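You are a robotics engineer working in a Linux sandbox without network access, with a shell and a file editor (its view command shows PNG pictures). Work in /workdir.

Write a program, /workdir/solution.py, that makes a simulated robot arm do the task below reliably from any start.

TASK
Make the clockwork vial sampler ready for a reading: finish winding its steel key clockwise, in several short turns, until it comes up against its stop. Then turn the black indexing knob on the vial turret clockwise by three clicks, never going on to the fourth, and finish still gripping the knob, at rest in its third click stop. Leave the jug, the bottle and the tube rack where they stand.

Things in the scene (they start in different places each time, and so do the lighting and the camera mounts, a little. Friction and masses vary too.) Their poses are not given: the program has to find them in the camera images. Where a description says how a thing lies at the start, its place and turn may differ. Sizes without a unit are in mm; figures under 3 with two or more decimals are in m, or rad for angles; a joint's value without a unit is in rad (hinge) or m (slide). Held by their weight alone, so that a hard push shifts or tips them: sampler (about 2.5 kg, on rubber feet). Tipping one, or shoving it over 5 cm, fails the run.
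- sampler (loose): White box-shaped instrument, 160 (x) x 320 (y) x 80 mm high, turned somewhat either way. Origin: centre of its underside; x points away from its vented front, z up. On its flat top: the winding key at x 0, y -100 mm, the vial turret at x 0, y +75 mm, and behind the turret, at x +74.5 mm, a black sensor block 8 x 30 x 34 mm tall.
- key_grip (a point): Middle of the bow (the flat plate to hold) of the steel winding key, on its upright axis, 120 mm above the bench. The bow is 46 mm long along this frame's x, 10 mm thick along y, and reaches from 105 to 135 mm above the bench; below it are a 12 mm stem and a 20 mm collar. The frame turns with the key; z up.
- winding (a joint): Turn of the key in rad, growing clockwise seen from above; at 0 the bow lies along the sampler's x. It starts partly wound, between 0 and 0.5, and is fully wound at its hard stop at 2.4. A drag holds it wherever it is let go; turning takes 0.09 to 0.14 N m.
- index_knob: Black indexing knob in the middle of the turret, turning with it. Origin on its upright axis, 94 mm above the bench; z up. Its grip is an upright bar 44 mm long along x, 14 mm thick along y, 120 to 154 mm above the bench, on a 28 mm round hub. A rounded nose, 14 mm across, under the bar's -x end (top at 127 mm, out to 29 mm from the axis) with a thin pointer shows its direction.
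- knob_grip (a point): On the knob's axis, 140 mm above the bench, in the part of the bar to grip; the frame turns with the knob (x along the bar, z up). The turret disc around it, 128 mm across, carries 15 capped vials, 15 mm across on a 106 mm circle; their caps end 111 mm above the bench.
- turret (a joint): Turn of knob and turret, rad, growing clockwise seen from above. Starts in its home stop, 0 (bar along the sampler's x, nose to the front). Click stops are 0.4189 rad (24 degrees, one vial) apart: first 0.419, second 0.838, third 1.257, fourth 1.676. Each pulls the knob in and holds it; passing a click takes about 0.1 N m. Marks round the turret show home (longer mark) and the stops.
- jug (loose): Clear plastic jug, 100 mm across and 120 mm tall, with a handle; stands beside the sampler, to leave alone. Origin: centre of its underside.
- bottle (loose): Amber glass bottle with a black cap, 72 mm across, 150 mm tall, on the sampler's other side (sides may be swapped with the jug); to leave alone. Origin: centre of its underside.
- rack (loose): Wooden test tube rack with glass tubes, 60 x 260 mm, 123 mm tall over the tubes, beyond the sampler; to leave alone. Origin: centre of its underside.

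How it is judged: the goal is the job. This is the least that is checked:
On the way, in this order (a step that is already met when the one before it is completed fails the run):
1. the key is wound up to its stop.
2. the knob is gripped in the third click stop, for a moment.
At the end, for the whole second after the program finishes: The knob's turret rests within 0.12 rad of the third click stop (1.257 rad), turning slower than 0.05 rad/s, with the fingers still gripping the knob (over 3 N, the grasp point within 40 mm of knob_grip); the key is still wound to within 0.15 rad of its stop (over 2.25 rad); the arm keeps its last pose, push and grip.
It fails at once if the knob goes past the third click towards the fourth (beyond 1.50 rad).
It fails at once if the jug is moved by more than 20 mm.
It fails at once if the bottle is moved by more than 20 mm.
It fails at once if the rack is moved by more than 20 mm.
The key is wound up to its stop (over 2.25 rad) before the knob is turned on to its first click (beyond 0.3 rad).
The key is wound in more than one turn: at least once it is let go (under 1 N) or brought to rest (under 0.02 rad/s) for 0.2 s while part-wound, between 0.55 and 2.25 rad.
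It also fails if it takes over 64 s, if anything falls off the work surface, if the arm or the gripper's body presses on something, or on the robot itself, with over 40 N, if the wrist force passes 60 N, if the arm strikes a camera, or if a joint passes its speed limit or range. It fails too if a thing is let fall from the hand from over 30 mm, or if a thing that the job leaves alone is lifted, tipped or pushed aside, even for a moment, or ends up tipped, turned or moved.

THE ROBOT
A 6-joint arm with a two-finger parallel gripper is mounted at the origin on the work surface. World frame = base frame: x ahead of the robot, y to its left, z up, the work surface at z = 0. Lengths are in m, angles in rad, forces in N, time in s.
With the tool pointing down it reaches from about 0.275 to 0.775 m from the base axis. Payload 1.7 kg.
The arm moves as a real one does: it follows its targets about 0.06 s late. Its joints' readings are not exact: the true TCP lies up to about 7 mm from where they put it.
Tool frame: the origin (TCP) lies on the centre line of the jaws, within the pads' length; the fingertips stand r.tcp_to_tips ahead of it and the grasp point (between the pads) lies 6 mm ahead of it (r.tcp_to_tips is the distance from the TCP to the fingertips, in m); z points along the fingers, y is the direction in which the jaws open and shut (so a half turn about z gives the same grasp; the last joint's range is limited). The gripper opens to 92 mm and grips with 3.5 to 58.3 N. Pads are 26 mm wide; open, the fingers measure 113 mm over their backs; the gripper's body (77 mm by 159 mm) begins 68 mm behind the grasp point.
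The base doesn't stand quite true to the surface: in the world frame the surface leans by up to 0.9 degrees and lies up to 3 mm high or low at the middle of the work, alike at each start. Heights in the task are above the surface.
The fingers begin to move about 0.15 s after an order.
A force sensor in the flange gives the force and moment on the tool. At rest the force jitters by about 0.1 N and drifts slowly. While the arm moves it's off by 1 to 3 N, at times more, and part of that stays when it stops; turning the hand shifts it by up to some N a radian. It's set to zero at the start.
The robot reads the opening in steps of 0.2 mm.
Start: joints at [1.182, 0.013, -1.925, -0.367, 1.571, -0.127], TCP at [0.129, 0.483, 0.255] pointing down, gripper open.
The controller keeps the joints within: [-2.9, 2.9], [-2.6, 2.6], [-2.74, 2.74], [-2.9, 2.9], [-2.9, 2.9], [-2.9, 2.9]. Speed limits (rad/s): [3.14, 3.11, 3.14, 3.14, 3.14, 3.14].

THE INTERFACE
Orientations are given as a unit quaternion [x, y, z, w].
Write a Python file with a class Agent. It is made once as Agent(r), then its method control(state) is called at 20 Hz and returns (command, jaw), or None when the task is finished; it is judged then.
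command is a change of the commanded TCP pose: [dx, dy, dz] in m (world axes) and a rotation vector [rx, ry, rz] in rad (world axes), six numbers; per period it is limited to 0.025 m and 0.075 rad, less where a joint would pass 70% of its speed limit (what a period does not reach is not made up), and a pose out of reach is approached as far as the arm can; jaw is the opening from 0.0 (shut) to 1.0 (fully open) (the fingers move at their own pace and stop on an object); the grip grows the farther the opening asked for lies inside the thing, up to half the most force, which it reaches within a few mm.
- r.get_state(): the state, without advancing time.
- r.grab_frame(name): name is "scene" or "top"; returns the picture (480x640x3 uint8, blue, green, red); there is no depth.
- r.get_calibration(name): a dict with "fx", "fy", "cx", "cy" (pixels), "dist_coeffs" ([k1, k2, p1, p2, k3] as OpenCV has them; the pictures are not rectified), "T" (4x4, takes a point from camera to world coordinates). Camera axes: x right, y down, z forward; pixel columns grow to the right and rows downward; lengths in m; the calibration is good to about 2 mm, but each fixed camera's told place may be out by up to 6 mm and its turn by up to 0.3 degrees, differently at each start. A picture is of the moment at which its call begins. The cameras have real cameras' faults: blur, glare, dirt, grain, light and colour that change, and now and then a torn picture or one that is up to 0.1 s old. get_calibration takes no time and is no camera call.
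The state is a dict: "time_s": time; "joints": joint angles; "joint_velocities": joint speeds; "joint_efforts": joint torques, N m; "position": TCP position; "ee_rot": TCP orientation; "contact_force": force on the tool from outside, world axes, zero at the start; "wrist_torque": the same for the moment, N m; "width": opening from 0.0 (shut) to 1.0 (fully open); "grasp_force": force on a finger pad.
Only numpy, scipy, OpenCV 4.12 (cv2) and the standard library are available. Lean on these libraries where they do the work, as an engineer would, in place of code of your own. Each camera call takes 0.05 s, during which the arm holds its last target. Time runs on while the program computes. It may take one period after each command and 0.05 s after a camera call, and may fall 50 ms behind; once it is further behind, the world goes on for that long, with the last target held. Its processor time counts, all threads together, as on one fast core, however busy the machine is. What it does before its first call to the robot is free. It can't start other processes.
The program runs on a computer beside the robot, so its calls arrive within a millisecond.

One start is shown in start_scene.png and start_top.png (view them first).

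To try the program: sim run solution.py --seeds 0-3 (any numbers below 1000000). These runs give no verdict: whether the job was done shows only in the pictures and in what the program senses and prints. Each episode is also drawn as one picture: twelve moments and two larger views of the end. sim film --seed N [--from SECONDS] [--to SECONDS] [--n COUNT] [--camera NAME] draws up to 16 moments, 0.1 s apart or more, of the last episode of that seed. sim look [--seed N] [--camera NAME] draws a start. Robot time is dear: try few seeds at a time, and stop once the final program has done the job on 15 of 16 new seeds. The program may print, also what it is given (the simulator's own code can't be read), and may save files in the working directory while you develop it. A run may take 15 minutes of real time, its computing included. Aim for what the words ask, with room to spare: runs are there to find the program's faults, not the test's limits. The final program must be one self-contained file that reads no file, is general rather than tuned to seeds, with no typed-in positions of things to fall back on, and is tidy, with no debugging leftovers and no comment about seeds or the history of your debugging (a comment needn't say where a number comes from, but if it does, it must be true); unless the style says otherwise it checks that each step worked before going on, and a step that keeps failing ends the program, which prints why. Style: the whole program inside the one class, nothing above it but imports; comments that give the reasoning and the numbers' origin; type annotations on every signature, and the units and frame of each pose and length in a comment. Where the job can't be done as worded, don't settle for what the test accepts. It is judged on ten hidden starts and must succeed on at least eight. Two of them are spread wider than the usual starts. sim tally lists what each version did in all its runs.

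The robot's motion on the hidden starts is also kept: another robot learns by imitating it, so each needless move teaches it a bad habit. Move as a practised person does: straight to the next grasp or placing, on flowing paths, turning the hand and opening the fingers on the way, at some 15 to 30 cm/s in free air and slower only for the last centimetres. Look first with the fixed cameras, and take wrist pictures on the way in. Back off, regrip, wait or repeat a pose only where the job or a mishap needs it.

View /workdir/start_scene.png

View /workdir/start_top.png

```bash
cd /workdir; ls -la; sim --help; sim run --help; sim look --help; sim film --help; python3 -V; nproc
```

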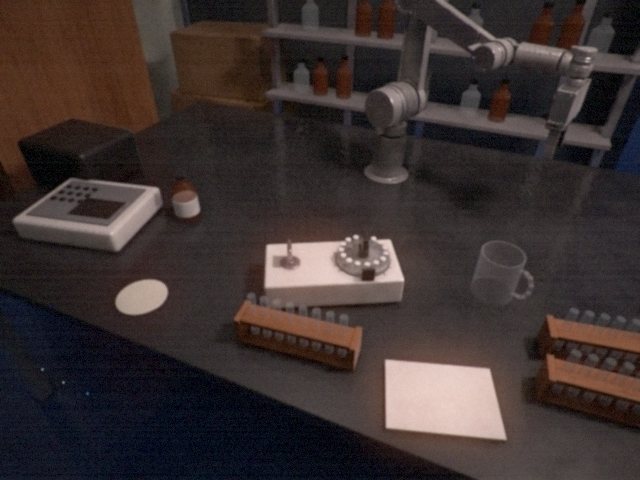

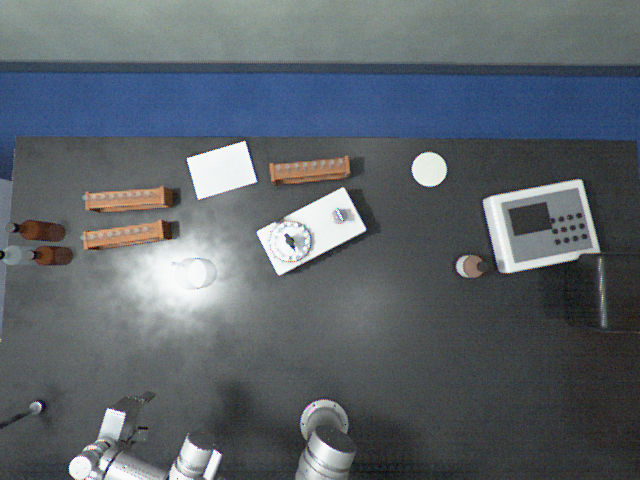

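```text
total 976
drwxr-xr-x  3 agent agent   4096 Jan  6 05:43 .
drwxr-xr-x 23 root  root    4096 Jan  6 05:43 ..
drwxr-xr-x  2 agent agent   4096 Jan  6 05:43 pics
-rw-r--r--  1 agent agent 480372 Jan  1  1970 start_scene.png
-rw-r--r--  1 agent agent 502032 Jan  1  1970 start_top.png
usage: sim [-h] {run,look,film,tally} ...

positional arguments:
  {run,look,film,tally}

options:
  -h, --help            show this help message and exit
usage: sim run [-h] [--seeds SEEDS] [--film] program

positional arguments:
  program

options:
  -h, --help     show this help message and exit
  --seeds SEEDS
  --film
usage: sim look [-h] [--seed SEED] [--camera CAMERA]

options:
  -h, --help       show this help message and exit
  --seed SEED
  --camera CAMERA
usage: sim film [-h] [--seed SEED] [--from START] [--to STOP] [--n N]
                [--camera CAMERA]

options:
  -h, --help       show this help message and exit
  --seed SEED
  --from START
  --to STOP
  --n N
  --camera CAMERA
Python 3.13.15
4
```

```bash
cd /workdir; mkdir -p data; cat > probe.py <<'E'
import numpy as np, cv2, pickle, time, os
class Agent:
    def __init__(s,r):
        s.r=r
        d={'state':r.get_state(),'tips':r.tcp_to_tips}
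        for n in('top','scene'):
            d[n+'_cal']=r.get_calibration(n); d[n]=[]
        for i in range(5):
            for n in('top','scene'): d[n].append(r.grab_frame(n))
        k=len(os.listdir('data'))
        pickle.dump(d,open(f'data/p{time.time_ns()}.pkl','wb'))
        print(d['state'],d['tips'],d['top_cal'],d['scene_cal'],[a for a in dir(r) if a[0]!='_'])
    def control(s,st): return None
E
sim run probe.py --seeds 0-1; ls data pics; sim tally
```

```text
seed 0: ran (1.8 s)
  peaks (forces smoothed over 0.04 s; joint_speed as a share of its limit): {'wrist_N': 0.01, 'joint_speed': 0.0}
  printed:
    {'time_s': 0.0, 'joints': array([ 1.18218649,  0.01328662, -1.92598   , -0.36719437,  1.57080266,
           -0.12685052]), 'joint_velocities': array([ 5.45342740e-04, -2.15306357e-04, -7.50037942e-04,  4.88770104e-05,
           -6.95414587e-04,  1.60855385e-04]), 'joint_efforts': array([-1.53277424e-01, -1.34158158e+01,  1.31065210e+01, -3.17865970e+00,
           -1.24965716e-02,  3.02078347e-03]), 'position': array([0.1293132 , 0.48274319, 0.25497157]), 'ee_rot': array([ 7.93340981e-01,  6.08777201e-01, -5.52784748e-04,  3.18492328e-04]), 'contact_force': array([0., 0., 0.]), 'wrist_torque': array([-7.37816407e-05, -1.03813126e-03,  6.27976393e-04]), 'grasp_force': 0.0, 'width': 1.0003045464433327} 0.017 {'fx': 366.18, 'fy': 366.23, 'cx': 321.49, 'cy': 235.12, 'dist_coeffs': array([-0.03299,  0.0374 ,  0.00034, -0.00014, -0.01302]), 'T': array([[-0.0073888 , -0.99839467,  0.0561559 ,  0.55047978],
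           [-0.9999365 ,  0.00785472,  0.00808071, -0.01750246],
           [-0.00850882, -0.05609263, -0.99838931,  1.24416246],
           [ 0.        ,  0.        ,  0.        ,  1.        ]])} {'fx': 429.8, 'fy': 429.6, 'cx': 320.5, 'cy': 239.9, 'dist_coeffs': array([-0.028 ,  0.0185,  0.    ,  0.    ,  0.    ]), 'T': array([[-0.3937692 ,  0.5720389 , -0.71952576,  1.36211585],
           [ 0.91895093,  0.26353972, -0.29338713,  0.31808987],
           [ 0.02179477, -0.77673568, -0.6294495 ,  0.76536707],
           [ 0.        ,  0.        ,  0.        ,  1.        ]])} ['IKError', 'get_calibration', 'get_state', 'grab_frame', 'tcp_to_tips']
seed 1: ran (1.8 s)
  peaks (forces smoothed over 0.04 s; joint_speed as a share of its limit): {'wrist_N': 0.01, 'joint_speed': 0.0}
  printed:
    {'time_s': 0.0, 'joints': array([ 1.18221005,  0.01330821, -1.92601286, -0.36721782,  1.57080931,
           -0.12678821]), 'joint_velocities': array([ 3.06887455e-05,  1.47488816e-04, -6.40271117e-04,  3.27645444e-04,
            7.36706833e-04,  8.10230537e-04]), 'joint_efforts': array([-1.51583359e-01, -1.34260598e+01,  1.31103874e+01, -3.17749956e+00,
           -3.86399841e-03,  7.17077698e-03]), 'position': array([0.12929837, 0.48274143, 0.25494938]), 'ee_rot': array([ 7.93352771e-01,  6.08761820e-01, -5.67836447e-04,  3.23445257e-04]), 'contact_force': array([0., 0., 0.]), 'wrist_torque': array([0.01203253, 0.00802123, 0.00453399]), 'grasp_force': 0.0, 'width': 1.0003045464433327} 0.017 {'fx': 366.18, 'fy': 366.23, 'cx': 321.49, 'cy': 235.12, 'dist_coeffs': array([-0.03299,  0.0374 ,  0.00034, -0.00014, -0.01302]), 'T': array([[-0.02022615, -0.99760909,  0.06608332,  0.53319958],
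           [-0.99971371,  0.02102536,  0.01142083, -0.00715741],
           [-0.01278295, -0.0658334 , -0.99774875,  1.26551925],
           [ 0.        ,  0.        ,  0.        ,  1.        ]])} {'fx': 429.8, 'fy': 429.6, 'cx': 320.5, 'cy': 239.9, 'dist_coeffs': array([-0.028 ,  0.0185,  0.    ,  0.    ,  0.    ]), 'T': array([[-0.36112473,  0.56827262, -0.73936132,  1.36449929],
           [ 0.93227425,  0.23812   , -0.27232992,  0.29708912],
           [ 0.02129907, -0.78763259, -0.61577695,  0.72673745],
           [ 0.        ,  0.        ,  0.        ,  1.        ]])} ['IKError', 'get_calibration', 'get_state', 'grab_frame', 'tcp_to_tips']
2 run
data:
p1799214212404244748.pkl
p1799214212817552844.pkl

pics:
version 1, probe.py: 2 runs, on seeds 0-1; peak wrist force 0 N, highest fall 0 mm, largest shift of a thing to be left alone 0 mm
The program as it stands hasn't run.
```

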